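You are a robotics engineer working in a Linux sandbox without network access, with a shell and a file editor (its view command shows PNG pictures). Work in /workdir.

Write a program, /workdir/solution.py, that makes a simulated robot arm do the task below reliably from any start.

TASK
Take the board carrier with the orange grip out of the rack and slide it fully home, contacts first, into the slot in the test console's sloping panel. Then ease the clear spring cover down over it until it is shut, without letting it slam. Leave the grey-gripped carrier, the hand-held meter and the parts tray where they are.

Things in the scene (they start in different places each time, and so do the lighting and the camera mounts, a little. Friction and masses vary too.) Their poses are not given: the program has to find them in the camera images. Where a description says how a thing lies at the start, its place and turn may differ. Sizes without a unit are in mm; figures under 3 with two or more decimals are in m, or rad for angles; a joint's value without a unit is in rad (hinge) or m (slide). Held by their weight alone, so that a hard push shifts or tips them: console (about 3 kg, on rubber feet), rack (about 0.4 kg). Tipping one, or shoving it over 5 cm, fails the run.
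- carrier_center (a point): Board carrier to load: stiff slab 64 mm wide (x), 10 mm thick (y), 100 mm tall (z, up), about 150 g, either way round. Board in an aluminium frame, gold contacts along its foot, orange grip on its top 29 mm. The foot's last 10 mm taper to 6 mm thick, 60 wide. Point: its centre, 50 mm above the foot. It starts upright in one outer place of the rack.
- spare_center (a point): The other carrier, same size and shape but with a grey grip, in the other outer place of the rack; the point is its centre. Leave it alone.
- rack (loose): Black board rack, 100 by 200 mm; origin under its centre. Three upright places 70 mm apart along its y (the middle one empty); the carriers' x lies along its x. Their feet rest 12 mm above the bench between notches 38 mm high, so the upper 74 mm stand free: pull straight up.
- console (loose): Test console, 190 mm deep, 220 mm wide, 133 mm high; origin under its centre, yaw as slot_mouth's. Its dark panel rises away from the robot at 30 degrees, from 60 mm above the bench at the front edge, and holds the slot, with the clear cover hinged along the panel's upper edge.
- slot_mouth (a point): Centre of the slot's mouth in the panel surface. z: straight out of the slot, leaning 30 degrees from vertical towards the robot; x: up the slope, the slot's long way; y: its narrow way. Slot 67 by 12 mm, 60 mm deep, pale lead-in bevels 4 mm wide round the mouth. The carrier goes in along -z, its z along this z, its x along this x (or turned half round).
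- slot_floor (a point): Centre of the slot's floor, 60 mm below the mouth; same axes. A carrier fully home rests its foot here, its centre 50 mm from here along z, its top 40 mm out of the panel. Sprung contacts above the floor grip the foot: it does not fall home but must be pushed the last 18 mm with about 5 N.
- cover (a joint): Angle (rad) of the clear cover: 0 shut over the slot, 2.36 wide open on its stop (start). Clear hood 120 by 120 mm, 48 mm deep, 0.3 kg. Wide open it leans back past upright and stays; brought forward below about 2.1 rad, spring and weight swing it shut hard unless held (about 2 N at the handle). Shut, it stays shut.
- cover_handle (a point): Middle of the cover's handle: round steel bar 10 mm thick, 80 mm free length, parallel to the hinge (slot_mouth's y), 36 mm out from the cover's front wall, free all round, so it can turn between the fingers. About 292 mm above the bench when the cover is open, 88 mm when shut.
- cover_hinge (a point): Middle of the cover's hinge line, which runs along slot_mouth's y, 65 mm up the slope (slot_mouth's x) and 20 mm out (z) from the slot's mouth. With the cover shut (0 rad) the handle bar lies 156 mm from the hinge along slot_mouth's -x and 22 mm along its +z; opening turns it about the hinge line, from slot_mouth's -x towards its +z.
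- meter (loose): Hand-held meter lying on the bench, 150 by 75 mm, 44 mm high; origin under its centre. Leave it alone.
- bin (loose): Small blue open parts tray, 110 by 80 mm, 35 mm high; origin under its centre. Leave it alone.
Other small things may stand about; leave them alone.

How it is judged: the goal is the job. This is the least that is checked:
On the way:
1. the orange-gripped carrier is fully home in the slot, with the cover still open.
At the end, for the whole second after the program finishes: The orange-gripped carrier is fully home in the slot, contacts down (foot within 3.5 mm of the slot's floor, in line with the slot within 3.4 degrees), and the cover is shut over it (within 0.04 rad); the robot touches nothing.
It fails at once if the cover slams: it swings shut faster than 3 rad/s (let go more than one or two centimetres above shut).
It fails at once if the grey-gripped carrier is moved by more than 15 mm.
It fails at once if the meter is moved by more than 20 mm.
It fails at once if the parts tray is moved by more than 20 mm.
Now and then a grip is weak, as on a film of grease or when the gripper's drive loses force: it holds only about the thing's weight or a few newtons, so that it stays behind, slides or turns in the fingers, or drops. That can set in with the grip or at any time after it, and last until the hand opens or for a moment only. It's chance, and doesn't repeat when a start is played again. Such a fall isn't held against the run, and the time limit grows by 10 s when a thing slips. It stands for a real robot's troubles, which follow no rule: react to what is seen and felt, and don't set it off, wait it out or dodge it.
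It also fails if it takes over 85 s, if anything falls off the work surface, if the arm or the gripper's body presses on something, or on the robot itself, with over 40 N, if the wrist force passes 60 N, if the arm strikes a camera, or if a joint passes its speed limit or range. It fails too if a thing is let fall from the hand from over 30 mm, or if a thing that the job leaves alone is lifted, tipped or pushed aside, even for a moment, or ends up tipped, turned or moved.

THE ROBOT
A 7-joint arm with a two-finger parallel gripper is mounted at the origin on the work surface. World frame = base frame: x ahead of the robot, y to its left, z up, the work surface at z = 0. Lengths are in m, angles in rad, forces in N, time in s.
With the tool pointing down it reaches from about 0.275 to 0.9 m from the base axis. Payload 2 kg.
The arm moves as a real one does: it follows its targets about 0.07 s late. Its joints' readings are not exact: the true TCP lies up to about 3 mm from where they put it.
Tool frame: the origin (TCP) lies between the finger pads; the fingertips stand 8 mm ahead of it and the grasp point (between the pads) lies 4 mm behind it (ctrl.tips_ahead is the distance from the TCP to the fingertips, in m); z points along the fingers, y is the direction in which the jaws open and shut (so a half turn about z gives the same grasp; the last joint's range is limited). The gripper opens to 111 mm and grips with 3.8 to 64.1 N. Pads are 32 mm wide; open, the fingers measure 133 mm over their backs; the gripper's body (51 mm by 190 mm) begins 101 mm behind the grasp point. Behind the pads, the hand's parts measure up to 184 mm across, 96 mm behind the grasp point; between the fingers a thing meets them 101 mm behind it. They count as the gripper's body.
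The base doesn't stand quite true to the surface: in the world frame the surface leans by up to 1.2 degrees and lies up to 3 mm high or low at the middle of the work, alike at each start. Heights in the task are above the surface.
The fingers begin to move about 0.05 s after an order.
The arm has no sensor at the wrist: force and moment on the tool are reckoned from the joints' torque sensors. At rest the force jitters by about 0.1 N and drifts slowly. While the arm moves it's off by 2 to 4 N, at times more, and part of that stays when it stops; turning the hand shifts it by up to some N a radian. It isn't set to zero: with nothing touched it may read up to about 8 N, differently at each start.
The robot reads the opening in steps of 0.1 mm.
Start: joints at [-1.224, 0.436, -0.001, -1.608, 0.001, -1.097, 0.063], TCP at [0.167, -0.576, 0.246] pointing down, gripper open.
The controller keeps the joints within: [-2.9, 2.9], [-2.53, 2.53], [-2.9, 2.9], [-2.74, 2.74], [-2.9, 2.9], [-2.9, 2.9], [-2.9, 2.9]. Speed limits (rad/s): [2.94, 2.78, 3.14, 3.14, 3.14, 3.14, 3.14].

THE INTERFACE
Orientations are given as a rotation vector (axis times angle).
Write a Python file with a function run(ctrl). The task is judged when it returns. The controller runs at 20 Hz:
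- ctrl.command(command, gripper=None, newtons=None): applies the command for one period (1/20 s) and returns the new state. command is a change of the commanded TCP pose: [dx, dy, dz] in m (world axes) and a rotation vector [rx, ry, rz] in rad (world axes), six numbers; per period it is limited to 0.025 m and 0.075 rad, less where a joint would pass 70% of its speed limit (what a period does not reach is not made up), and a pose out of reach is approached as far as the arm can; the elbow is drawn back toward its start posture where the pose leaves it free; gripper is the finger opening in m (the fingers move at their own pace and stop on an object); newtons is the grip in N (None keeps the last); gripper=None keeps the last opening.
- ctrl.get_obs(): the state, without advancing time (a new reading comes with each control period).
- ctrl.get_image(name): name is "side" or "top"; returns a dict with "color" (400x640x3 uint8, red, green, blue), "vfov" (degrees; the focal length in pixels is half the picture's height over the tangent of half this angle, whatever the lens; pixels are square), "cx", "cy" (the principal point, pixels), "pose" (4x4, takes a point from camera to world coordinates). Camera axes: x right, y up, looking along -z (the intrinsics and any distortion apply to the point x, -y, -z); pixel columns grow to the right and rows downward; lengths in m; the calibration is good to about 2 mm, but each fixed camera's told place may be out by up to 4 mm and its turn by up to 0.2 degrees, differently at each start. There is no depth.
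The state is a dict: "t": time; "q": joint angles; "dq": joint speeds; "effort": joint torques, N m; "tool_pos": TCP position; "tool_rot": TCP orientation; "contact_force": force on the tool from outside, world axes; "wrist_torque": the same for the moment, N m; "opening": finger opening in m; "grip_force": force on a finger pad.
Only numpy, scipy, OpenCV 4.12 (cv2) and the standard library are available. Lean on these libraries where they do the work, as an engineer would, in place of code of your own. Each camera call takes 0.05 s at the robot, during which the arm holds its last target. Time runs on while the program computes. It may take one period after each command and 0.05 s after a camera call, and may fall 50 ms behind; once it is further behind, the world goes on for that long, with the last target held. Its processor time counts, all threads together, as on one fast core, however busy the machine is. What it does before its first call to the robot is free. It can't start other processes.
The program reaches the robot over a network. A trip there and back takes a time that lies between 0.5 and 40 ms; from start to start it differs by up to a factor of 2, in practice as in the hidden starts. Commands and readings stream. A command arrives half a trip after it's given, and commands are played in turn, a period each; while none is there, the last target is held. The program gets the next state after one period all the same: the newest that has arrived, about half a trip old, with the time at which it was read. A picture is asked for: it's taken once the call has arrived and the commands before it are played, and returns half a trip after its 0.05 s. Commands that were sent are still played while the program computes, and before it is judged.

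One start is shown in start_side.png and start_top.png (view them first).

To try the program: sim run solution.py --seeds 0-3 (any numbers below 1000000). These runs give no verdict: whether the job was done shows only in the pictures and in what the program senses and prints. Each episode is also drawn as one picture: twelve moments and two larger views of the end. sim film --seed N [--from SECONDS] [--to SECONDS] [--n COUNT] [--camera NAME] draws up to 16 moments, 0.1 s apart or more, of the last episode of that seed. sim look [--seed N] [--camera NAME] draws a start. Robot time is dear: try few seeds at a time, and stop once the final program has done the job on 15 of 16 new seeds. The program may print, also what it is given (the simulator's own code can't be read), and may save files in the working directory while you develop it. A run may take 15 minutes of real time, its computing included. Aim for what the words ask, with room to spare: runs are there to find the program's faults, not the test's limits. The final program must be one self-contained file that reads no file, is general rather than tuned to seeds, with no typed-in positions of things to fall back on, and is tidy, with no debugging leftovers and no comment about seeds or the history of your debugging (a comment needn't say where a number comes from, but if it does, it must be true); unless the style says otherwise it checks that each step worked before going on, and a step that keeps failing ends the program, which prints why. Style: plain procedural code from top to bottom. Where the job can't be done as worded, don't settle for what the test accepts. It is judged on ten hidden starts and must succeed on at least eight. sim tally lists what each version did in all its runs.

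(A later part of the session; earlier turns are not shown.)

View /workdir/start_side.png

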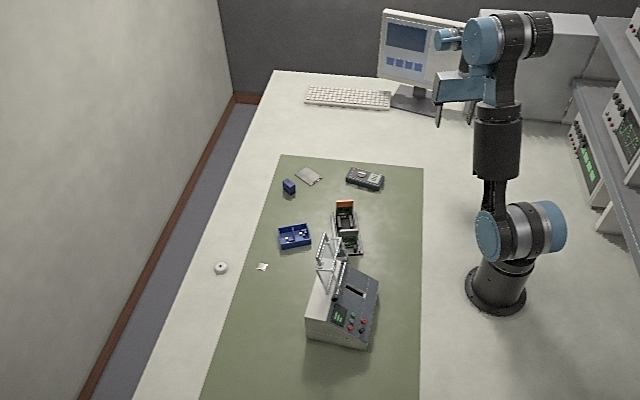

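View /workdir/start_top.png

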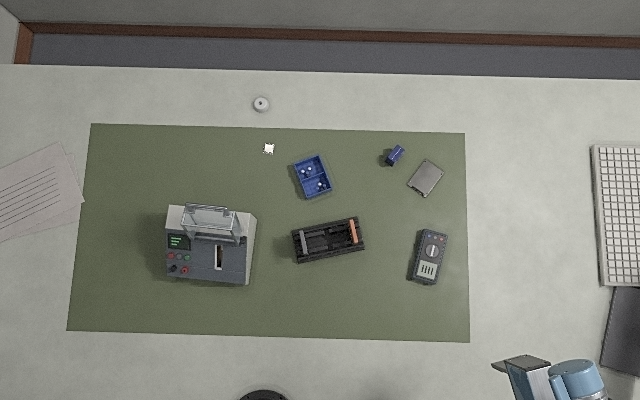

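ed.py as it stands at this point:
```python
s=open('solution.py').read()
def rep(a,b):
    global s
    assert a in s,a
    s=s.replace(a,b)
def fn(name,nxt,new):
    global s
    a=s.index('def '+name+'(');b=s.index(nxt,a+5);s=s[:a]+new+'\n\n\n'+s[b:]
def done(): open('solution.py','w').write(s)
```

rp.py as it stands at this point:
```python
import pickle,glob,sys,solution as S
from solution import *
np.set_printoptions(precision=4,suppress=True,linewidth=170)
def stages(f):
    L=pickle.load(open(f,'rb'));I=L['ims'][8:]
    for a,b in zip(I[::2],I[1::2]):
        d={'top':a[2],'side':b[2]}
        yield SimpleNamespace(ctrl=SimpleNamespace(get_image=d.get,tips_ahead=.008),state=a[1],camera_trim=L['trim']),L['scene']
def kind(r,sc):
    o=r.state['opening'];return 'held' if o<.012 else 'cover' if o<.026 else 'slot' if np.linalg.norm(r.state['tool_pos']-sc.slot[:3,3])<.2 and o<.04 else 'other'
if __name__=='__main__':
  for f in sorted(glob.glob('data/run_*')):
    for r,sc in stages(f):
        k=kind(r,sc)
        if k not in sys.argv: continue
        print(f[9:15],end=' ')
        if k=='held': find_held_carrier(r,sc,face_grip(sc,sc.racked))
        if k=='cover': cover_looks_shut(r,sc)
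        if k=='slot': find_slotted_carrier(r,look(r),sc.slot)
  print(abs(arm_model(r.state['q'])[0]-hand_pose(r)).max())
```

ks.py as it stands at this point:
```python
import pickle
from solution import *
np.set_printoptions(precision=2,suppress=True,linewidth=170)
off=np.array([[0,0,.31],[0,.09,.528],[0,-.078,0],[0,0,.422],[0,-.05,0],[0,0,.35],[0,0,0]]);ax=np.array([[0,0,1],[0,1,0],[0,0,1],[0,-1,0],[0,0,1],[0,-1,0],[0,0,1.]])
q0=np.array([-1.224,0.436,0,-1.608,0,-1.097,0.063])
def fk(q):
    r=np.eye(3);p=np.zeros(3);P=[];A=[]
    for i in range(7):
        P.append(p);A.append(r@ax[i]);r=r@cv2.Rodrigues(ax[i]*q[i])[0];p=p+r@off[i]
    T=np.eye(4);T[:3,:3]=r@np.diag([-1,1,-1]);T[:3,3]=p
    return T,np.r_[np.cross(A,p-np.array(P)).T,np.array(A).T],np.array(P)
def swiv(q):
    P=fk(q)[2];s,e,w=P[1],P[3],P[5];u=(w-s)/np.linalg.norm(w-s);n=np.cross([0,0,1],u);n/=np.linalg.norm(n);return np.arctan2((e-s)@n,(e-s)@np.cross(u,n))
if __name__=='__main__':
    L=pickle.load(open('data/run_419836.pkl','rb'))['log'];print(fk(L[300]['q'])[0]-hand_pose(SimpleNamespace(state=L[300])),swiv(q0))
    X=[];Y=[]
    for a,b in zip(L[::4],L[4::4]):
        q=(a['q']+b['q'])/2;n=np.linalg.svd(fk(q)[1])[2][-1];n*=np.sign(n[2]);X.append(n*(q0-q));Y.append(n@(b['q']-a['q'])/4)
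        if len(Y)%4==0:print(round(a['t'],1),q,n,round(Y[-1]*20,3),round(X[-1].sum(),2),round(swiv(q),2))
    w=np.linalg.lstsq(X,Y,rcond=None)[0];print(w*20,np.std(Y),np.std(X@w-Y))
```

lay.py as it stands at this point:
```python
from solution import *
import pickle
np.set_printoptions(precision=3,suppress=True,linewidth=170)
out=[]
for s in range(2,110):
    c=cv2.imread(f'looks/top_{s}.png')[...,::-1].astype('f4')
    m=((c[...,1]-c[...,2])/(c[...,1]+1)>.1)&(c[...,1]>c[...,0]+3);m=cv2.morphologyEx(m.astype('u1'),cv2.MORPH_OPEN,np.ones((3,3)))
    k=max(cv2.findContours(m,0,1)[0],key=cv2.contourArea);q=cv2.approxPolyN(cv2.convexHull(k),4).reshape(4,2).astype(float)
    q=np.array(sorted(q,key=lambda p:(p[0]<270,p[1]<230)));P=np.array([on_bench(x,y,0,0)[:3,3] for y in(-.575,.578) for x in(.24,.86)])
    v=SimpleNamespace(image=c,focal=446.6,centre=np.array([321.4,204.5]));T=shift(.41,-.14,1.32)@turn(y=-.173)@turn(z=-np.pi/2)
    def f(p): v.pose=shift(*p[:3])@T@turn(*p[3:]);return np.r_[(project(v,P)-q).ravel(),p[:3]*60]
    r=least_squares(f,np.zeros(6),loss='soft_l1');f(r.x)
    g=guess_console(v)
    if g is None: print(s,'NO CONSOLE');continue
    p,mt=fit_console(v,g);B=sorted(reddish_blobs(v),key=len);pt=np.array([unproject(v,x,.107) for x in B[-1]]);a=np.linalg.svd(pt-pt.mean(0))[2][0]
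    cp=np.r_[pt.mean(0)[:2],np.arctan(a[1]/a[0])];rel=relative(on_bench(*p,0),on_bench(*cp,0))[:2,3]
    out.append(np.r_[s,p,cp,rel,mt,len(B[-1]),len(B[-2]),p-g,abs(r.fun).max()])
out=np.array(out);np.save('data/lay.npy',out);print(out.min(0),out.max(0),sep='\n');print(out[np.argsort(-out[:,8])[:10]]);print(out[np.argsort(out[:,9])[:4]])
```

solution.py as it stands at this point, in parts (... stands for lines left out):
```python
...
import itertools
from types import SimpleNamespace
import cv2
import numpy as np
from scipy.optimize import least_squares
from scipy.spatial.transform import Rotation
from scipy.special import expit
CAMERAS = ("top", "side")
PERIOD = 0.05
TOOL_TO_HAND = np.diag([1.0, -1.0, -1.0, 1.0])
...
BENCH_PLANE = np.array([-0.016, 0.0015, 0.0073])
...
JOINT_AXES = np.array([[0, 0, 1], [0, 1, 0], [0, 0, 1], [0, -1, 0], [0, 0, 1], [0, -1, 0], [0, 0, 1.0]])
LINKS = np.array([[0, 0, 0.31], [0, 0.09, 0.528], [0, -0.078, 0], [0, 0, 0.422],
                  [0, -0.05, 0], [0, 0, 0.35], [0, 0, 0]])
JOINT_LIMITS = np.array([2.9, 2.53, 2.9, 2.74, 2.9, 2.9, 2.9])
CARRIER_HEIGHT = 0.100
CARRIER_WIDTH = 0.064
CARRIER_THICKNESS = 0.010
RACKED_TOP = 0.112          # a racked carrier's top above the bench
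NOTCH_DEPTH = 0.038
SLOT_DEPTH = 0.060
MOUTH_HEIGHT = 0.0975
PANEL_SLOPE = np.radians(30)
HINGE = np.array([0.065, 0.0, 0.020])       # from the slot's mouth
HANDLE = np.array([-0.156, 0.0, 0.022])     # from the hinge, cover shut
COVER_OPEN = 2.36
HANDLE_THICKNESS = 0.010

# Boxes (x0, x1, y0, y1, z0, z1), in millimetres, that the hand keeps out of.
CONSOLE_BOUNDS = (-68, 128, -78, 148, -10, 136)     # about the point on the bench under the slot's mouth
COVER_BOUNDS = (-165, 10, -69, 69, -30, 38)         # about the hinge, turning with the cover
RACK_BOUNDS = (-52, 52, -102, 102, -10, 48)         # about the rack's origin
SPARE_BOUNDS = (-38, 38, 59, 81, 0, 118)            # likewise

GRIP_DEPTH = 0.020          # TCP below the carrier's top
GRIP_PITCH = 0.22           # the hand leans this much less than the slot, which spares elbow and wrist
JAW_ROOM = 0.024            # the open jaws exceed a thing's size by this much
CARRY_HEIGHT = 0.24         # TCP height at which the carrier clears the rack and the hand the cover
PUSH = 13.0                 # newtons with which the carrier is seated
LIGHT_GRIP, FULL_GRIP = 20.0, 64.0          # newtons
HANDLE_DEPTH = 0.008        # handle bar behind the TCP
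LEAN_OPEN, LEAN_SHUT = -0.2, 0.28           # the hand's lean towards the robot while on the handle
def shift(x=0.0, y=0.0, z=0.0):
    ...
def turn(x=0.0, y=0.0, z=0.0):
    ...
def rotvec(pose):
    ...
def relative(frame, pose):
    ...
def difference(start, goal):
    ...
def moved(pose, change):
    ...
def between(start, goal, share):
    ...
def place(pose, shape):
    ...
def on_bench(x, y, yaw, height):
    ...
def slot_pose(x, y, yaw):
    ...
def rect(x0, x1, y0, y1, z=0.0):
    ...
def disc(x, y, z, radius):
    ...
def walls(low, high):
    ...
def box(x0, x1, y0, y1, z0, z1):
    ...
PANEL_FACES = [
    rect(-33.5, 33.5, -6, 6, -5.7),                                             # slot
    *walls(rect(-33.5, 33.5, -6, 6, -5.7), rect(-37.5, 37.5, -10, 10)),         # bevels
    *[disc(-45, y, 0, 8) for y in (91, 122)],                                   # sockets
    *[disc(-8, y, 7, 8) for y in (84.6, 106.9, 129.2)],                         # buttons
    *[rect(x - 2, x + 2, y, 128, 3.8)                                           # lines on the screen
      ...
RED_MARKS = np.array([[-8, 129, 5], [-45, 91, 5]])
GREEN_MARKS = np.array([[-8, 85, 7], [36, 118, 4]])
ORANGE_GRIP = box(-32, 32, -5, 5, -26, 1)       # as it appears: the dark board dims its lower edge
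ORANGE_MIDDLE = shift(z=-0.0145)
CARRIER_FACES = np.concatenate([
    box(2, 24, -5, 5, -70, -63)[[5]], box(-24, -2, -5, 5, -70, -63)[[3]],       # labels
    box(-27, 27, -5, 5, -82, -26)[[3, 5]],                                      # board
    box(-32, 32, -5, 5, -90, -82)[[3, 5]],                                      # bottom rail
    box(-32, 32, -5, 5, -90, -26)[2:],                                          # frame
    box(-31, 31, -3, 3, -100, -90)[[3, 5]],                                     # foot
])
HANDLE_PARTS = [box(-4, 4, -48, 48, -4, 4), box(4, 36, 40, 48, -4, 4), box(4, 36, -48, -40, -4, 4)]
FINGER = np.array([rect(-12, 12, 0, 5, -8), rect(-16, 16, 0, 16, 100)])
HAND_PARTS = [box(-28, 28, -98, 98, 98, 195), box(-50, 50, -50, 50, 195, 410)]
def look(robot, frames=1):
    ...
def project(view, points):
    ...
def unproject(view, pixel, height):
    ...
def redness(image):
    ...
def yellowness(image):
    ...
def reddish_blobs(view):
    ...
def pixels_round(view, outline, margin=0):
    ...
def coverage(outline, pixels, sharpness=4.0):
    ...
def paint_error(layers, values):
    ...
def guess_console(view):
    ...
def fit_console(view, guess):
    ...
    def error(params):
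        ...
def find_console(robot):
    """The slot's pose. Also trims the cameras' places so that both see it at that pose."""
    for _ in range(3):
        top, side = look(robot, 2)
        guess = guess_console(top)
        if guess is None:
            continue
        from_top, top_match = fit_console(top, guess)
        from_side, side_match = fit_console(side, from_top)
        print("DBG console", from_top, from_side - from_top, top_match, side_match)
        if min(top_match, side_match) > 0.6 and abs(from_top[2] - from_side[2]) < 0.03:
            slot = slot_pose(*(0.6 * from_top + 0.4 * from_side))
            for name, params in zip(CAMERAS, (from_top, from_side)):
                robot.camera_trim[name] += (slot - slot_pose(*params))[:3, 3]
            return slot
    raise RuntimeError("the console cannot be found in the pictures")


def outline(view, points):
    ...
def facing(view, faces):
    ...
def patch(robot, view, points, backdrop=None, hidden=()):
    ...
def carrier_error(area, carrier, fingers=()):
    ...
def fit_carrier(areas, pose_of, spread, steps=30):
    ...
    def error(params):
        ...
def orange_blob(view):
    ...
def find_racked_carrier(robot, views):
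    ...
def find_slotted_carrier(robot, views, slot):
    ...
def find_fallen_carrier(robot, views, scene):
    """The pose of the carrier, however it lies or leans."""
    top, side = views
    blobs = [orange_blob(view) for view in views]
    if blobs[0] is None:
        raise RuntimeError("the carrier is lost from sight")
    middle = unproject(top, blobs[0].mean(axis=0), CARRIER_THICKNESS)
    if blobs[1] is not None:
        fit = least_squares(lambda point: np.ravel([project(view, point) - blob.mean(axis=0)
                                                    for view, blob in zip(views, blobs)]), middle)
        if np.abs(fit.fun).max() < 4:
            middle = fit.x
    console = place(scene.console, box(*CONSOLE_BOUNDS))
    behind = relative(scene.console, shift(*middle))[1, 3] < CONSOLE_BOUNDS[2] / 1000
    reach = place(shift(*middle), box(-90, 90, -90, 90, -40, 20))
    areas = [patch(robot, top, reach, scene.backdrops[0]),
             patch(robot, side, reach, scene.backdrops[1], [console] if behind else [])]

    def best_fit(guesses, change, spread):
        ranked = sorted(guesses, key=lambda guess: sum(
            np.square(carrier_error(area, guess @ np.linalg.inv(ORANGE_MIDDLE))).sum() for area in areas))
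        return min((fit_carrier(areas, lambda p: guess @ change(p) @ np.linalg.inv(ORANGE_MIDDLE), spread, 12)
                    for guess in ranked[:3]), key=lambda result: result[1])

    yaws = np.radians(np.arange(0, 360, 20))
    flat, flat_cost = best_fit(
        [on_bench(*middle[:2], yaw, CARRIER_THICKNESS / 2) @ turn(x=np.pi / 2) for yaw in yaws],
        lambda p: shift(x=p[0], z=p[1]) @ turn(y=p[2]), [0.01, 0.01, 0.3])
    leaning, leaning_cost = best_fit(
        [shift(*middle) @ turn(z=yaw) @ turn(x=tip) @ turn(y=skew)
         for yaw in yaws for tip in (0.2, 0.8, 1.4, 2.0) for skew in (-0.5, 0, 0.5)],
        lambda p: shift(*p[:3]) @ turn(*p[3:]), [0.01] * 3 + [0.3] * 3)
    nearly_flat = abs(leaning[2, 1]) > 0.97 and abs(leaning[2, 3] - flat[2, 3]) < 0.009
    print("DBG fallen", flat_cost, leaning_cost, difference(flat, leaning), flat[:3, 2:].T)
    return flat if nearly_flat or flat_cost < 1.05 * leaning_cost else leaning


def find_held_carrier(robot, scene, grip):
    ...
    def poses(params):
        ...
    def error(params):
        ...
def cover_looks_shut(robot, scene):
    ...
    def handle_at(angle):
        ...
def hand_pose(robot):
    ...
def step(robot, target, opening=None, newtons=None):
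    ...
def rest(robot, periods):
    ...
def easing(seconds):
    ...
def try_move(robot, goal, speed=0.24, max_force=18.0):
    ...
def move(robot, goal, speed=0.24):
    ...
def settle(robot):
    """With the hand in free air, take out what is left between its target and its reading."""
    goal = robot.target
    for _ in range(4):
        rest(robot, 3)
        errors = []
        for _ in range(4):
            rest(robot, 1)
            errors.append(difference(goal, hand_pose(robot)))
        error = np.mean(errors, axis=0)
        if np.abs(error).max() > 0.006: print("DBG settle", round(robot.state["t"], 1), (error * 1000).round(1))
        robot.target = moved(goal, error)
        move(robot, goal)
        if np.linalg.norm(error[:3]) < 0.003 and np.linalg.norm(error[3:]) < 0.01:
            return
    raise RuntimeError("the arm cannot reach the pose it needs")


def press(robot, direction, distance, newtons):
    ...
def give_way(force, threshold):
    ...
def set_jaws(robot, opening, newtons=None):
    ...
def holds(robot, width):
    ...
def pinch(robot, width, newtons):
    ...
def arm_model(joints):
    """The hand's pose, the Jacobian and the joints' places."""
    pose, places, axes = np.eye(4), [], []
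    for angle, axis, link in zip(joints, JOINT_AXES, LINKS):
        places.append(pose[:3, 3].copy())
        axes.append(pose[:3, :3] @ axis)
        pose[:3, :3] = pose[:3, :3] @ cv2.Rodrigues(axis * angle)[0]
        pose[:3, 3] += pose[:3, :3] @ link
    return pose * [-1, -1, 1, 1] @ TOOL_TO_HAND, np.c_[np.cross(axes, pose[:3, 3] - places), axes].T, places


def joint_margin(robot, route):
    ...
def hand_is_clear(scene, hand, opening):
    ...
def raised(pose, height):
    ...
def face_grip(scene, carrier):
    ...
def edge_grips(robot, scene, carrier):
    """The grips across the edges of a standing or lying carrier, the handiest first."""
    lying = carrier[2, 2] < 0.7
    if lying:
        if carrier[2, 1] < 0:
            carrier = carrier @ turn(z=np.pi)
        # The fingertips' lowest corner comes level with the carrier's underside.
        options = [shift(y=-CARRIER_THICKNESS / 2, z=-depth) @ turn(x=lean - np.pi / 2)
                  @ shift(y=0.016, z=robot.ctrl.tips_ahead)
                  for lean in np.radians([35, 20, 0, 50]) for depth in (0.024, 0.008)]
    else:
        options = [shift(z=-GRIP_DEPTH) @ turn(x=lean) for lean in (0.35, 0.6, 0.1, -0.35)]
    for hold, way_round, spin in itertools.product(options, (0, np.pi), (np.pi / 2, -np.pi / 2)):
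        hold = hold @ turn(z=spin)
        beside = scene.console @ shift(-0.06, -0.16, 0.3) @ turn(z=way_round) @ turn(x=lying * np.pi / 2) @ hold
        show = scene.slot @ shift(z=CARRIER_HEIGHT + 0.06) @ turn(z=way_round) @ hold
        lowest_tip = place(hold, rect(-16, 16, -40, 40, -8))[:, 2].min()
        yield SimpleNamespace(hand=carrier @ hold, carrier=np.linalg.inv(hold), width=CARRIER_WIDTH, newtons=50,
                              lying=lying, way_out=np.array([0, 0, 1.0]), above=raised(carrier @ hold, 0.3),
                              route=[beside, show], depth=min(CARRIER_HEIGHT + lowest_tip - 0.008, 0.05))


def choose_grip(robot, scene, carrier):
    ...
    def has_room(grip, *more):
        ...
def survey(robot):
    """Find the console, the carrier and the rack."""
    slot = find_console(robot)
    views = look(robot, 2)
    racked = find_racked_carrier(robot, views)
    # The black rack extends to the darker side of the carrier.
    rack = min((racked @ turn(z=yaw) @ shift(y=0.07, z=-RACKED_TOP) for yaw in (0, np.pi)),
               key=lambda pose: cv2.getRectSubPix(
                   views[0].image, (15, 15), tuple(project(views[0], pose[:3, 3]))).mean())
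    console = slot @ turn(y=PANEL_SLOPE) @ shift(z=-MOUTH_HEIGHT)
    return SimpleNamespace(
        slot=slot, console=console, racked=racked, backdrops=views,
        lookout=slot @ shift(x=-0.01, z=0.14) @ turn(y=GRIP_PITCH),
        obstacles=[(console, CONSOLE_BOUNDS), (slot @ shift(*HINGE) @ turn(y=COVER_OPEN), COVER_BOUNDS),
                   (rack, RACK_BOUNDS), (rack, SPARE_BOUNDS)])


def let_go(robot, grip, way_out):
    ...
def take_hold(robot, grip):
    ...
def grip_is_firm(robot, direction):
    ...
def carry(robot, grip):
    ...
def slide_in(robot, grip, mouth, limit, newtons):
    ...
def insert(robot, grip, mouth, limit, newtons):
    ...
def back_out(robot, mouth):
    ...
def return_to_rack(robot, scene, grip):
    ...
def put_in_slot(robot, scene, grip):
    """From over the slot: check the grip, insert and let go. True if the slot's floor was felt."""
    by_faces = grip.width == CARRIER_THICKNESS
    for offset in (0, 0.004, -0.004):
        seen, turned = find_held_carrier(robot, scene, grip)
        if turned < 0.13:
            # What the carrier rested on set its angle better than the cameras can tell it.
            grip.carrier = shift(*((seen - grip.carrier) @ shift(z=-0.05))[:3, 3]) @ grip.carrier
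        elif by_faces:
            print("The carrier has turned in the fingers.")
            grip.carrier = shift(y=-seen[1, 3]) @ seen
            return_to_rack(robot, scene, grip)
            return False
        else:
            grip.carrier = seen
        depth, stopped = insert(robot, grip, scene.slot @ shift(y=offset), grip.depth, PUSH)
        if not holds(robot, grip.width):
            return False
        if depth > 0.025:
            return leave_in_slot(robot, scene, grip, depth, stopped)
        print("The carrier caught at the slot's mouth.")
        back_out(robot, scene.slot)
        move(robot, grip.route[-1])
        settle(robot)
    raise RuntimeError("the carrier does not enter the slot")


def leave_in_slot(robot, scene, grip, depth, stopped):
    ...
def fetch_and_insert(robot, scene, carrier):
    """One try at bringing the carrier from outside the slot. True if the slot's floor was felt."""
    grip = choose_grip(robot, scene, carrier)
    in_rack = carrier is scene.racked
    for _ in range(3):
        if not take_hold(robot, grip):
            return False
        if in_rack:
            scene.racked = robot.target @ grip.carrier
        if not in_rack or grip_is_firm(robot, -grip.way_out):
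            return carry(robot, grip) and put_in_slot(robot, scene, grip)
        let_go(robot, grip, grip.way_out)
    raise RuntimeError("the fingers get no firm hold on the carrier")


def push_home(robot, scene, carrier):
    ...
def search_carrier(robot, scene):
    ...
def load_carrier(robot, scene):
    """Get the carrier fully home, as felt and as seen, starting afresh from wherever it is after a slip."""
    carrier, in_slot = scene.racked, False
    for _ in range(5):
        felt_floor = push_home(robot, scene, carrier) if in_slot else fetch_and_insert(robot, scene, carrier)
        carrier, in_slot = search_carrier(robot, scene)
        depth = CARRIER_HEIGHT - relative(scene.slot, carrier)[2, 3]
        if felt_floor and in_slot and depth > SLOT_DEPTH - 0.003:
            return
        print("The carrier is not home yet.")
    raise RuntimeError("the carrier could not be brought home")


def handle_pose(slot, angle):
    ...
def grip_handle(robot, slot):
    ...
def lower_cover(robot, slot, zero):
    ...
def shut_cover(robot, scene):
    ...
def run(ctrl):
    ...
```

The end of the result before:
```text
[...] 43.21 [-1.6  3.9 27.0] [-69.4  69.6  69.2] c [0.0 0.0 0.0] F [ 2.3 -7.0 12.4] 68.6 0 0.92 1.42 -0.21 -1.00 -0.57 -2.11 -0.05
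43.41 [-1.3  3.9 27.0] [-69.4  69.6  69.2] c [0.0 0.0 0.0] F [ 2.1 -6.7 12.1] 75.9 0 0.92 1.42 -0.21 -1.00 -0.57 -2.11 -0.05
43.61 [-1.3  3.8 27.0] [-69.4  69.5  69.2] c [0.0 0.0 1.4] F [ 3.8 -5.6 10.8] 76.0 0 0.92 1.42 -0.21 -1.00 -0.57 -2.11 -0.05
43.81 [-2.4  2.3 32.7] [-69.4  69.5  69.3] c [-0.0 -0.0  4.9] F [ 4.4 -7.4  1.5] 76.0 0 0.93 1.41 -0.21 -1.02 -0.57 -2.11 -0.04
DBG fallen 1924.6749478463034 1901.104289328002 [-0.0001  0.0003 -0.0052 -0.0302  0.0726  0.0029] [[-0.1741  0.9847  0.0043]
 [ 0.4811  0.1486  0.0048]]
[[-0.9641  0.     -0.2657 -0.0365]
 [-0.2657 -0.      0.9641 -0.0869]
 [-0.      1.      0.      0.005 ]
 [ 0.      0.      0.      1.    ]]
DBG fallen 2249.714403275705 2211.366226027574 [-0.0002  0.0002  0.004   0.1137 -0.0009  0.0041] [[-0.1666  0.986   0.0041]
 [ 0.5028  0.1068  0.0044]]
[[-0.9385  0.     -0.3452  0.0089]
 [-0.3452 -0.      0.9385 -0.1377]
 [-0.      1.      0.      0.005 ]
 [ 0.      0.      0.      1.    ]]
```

```bash
cd /workdir; python3 - <<'E'
from ed import *
rep('''CONSOLE_BOUNDS = (-68, 128, -78, 148, -10, 136)     # about the point on the bench under the slot's mouth
''','''PANEL_BOUNDS = (-110, 73, -78, 148, -90, 4)         # about the slot's mouth
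HOUSING_BOUNDS = (55, 128, -78, 148, -10, 136)      # about the point on the bench under the slot's mouth
''')
rep('''    console = place(scene.console, box(*CONSOLE_BOUNDS))
''','''    console = np.r_[place(scene.slot, box(*PANEL_BOUNDS)), place(scene.console, box(*HOUSING_BOUNDS))]
''');rep('CONSOLE_BOUNDS[2]','HOUSING_BOUNDS[2]')
rep('''[(console, CONSOLE_BOUNDS), (slot @''','''[(slot, PANEL_BOUNDS), (console, HOUSING_BOUNDS),
                   (slot @''')
rep('''for lean in np.radians([35, 20, 0, 50]) for depth in (0.024, 0.008)]''','''for lean, depth in ((0.6, 0.024), (0.35, 0.024), (0.17, 0.024), (0, 0.008), (0, 0.024))]''')
rep('''        lowest_tip = place(hold, rect(-16, 16, -40, 40, -8))[:, 2].min()
''','''        # The carrier goes in only so far that fingertips and gripper body stay off the panel and its buttons.
        room = min(place(hold, rect(-16, 16, -40, 40, -8))[:, 2].min() - 0.008,
                   place(hold, HAND_PARTS[0])[..., 2].min() - 0.01)
''');rep('lowest_tip - 0.008, 0.05','room, 0.05')
rep('if depth > 0.025:','if depth > 0.02:')
rep('min(top_match, side_match) > 0.6','min(top_match, side_match) > 0.5')
rep('''    for _ in range(3):
        if not take_hold''','''    for _ in range(4):
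        if not take_hold''')
rep('''        if felt_floor and in_slot and depth > SLOT_DEPTH - 0.003:
''','''        if felt_floor and in_slot and depth > SLOT_DEPTH - 0.003:
            print(f"The carrier stopped on the slot's floor and is seen {depth * 1000:.1f} mm deep.")
''')
rep('''    return pose * [-1, -1, 1, 1] @ TOOL_TO_HAND, np.c_[np.cross(axes, pose[:3, 3] - places), axes].T, places''','''    jacobian = np.c_[np.cross(axes, pose[:3, 3] - places), axes].T
    return pose @ turn(y=np.pi), jacobian, places''')
done()
E
cat > t3.py <<'E'
from rp import *
import time,io,contextlib
from ks import q0
def rob():
    r=SimpleNamespace(ctrl=SimpleNamespace(tips_ahead=.008),state={'q':q0},start_joints=q0);r.target=arm_model(q0)[0];return r
for f in('413940','424288'):
    L=pickle.load(open(f'data/run_{f}.pkl','rb'));sc=L['scene'];I=L['ims'][8:12]
    r=rob();r.ctrl.get_image={'top':I[0][2],'side':I[2][2]}.get;r.state=I[0][1];r.camera_trim=L['trim'];print(abs(arm_model(r.state['q'])[0]-hand_pose(r)).max())
    try: print(choose_grip(r,sc,find_fallen_carrier(r,look(r),sc)).depth)
    except RuntimeError as e: print(e)
rng=np.random.default_rng(0);Ls=[l[:7] for l in np.load('data/lay.npy')]
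for i in range(40):
    p=rng.uniform([.43,-.03,-.22],[.61,.16,.22]);c=(on_bench(*p,0)@shift(rng.uniform(0,.12),-.16))[:2,3];Ls.append(np.r_[-1,p,c,rng.uniform(-.5,.5)])
M=[];bad=0
for l in Ls:
    slot=slot_pose(*l[1:4]);c=on_bench(*l[4:7],.112);con=on_bench(*l[1:4],0);rack=c@turn(z=np.pi)@shift(y=.07,z=-.112)
    sc=SimpleNamespace(slot=slot,console=con,lookout=slot@shift(x=-.01,z=.14)@turn(y=GRIP_PITCH),obstacles=[(slot,PANEL_BOUNDS),(con,HOUSING_BOUNDS),(slot@shift(*HINGE)@turn(y=COVER_OPEN),COVER_BOUNDS),(rack,RACK_BOUNDS),(rack,SPARE_BOUNDS)])
    r=rob()
    try:
        with contextlib.redirect_stdout(io.StringIO()): g=choose_grip(r,sc,c)
    except RuntimeError: print('NO GRIP',l);continue
    if g.width>.02 and l[0]>0: print('edge',l[0])
    H=[handle_pose(slot,a) for a in(2.36,1.6,.8,0,-.1)]
    M.append(joint_margin(r,[g.above,g.hand,g.above,*g.route,sc.lookout,slot@shift(z=.02)@turn(y=GRIP_PITCH),sc.lookout]+H+[H[-1]@shift(z=.16)]))
    if M[-1]<.05: print('margin',l,M[-1])
    P=[r.target,g.above,*g.route];ab=H[0]@shift(z=.045)
    for k,(a,b) in enumerate(list(zip(P,P[1:]))+[(sc.lookout,ab@shift(y=.08,z=.01)),(ab@shift(y=.08,z=.01),ab)]):
        for s in np.linspace(0,1,15):
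            h=between(a,b,s);ok=hand_is_clear(sc,h,g.width+.02)
            if k in(1,2):
                pts=place(h@g.carrier,np.mgrid[-32:32:5j,-5:5:2j,-100:0:6j].reshape(3,-1).T)
                for fr,bd in sc.obstacles:
                    lo=(pts-fr[:3,3])@fr[:3,:3]*1e3;ok&=not((lo>bd[::2])&(lo<bd[1::2])).all(1).any()
            if not ok: print('HIT',l,k,s);break
print(min(M),len(M))
n=0
for s in range(2,110):
    v=SimpleNamespace(image=cv2.imread(f'looks/top_{s}.png')[...,::-1].astype('f4'),focal=446.6,centre=np.array([321.4,204.5]),pose=shift(.41,-.14,1.32)@turn(y=-.173)@turn(z=-np.pi/2))
    b=orange_blob(v);n+=b is not None and 150<len(b)<260
print(n)
E
OMP_NUM_THREADS=1 python3 t3.py; sim tally
```

```text
0.00040915244244657534
DBG fallen 2332.455803306602 2304.9858561115716 [-0.   -0.    0.    0.07  0.09  0.01] [[-0.18  0.98  0.  ]
 [ 0.48  0.15  0.  ]]
the carrier lies where the hand cannot take hold of it
0.0004093320416875823
DBG fallen 2404.5860347120915 2401.3356567073693 [-0.    0.    0.    0.04 -0.    0.  ] [[-0.16  0.99  0.  ]
 [ 0.5   0.11  0.  ]]
DBG edge grip 15.65 [ 1.08 -1.08 -1.28] [-1.08  1.08  1.28]
0.03646128745889404
version 1, cap.py: 2 runs, on seeds 0-1; peak wrist force 0 N, highest fall 0 mm, largest shift of a thing to be left alone 0 mm
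version 2, cap.py: 10 runs, on seeds 10-19; peak wrist force 0 N, highest fall 0 mm, largest shift of a thing to be left alone 0 mm
version 3, probe.py: 1 runs, on seeds 0; peak wrist force 45 N, highest fall 0 mm, largest shift of a thing to be left alone 0 mm
version 4, dev.py: 1 runs, on seeds 0; peak wrist force 21 N, highest fall 0 mm, largest shift of a thing to be left alone 0 mm
version 5, dev.py: 2 runs, on seeds 0-1; peak wrist force 13 N, highest fall 0 mm, largest shift of a thing to be left alone 0 mm
version 6, dev.py: 4 runs, on seeds 7,16,48,79; peak wrist force 40 N, highest fall 0 mm, largest shift of a thing to be left alone 5 mm
version 7, dev.py: 6 runs, on seeds 2-6,79; peak wrist force 19 N, highest fall 2 mm, largest shift of a thing to be left alone 3 mm
version 8, dev.py: 1 runs, on seeds 8; peak wrist force 15 N, highest fall 1 mm, largest shift of a thing to be left alone 5 mm
version 9, dev.py: 2 runs, on seeds 5,18; peak wrist force 14 N, highest fall 121 mm, largest shift of a thing to be left alone 1 mm
The program as it stands hasn't run.
Traceback (most recent call last):
  File "/workdir/t3.py", line 20, in <module>
    with contextlib.redirect_stdout(io.StringIO()): g=choose_grip(r,sc,c)
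                                                      ~~~~~~~~~~~^^^^^^^^
  File "/workdir/solution.py", line 696, in choose_grip
    print("DBG edge grip", robot.state["t"], rotvec(grip.carrier), rotvec(relative(scene.slot, grip.route[1])))
                           ~~~~~~~~~~~^^^^^
KeyError: 't'
```

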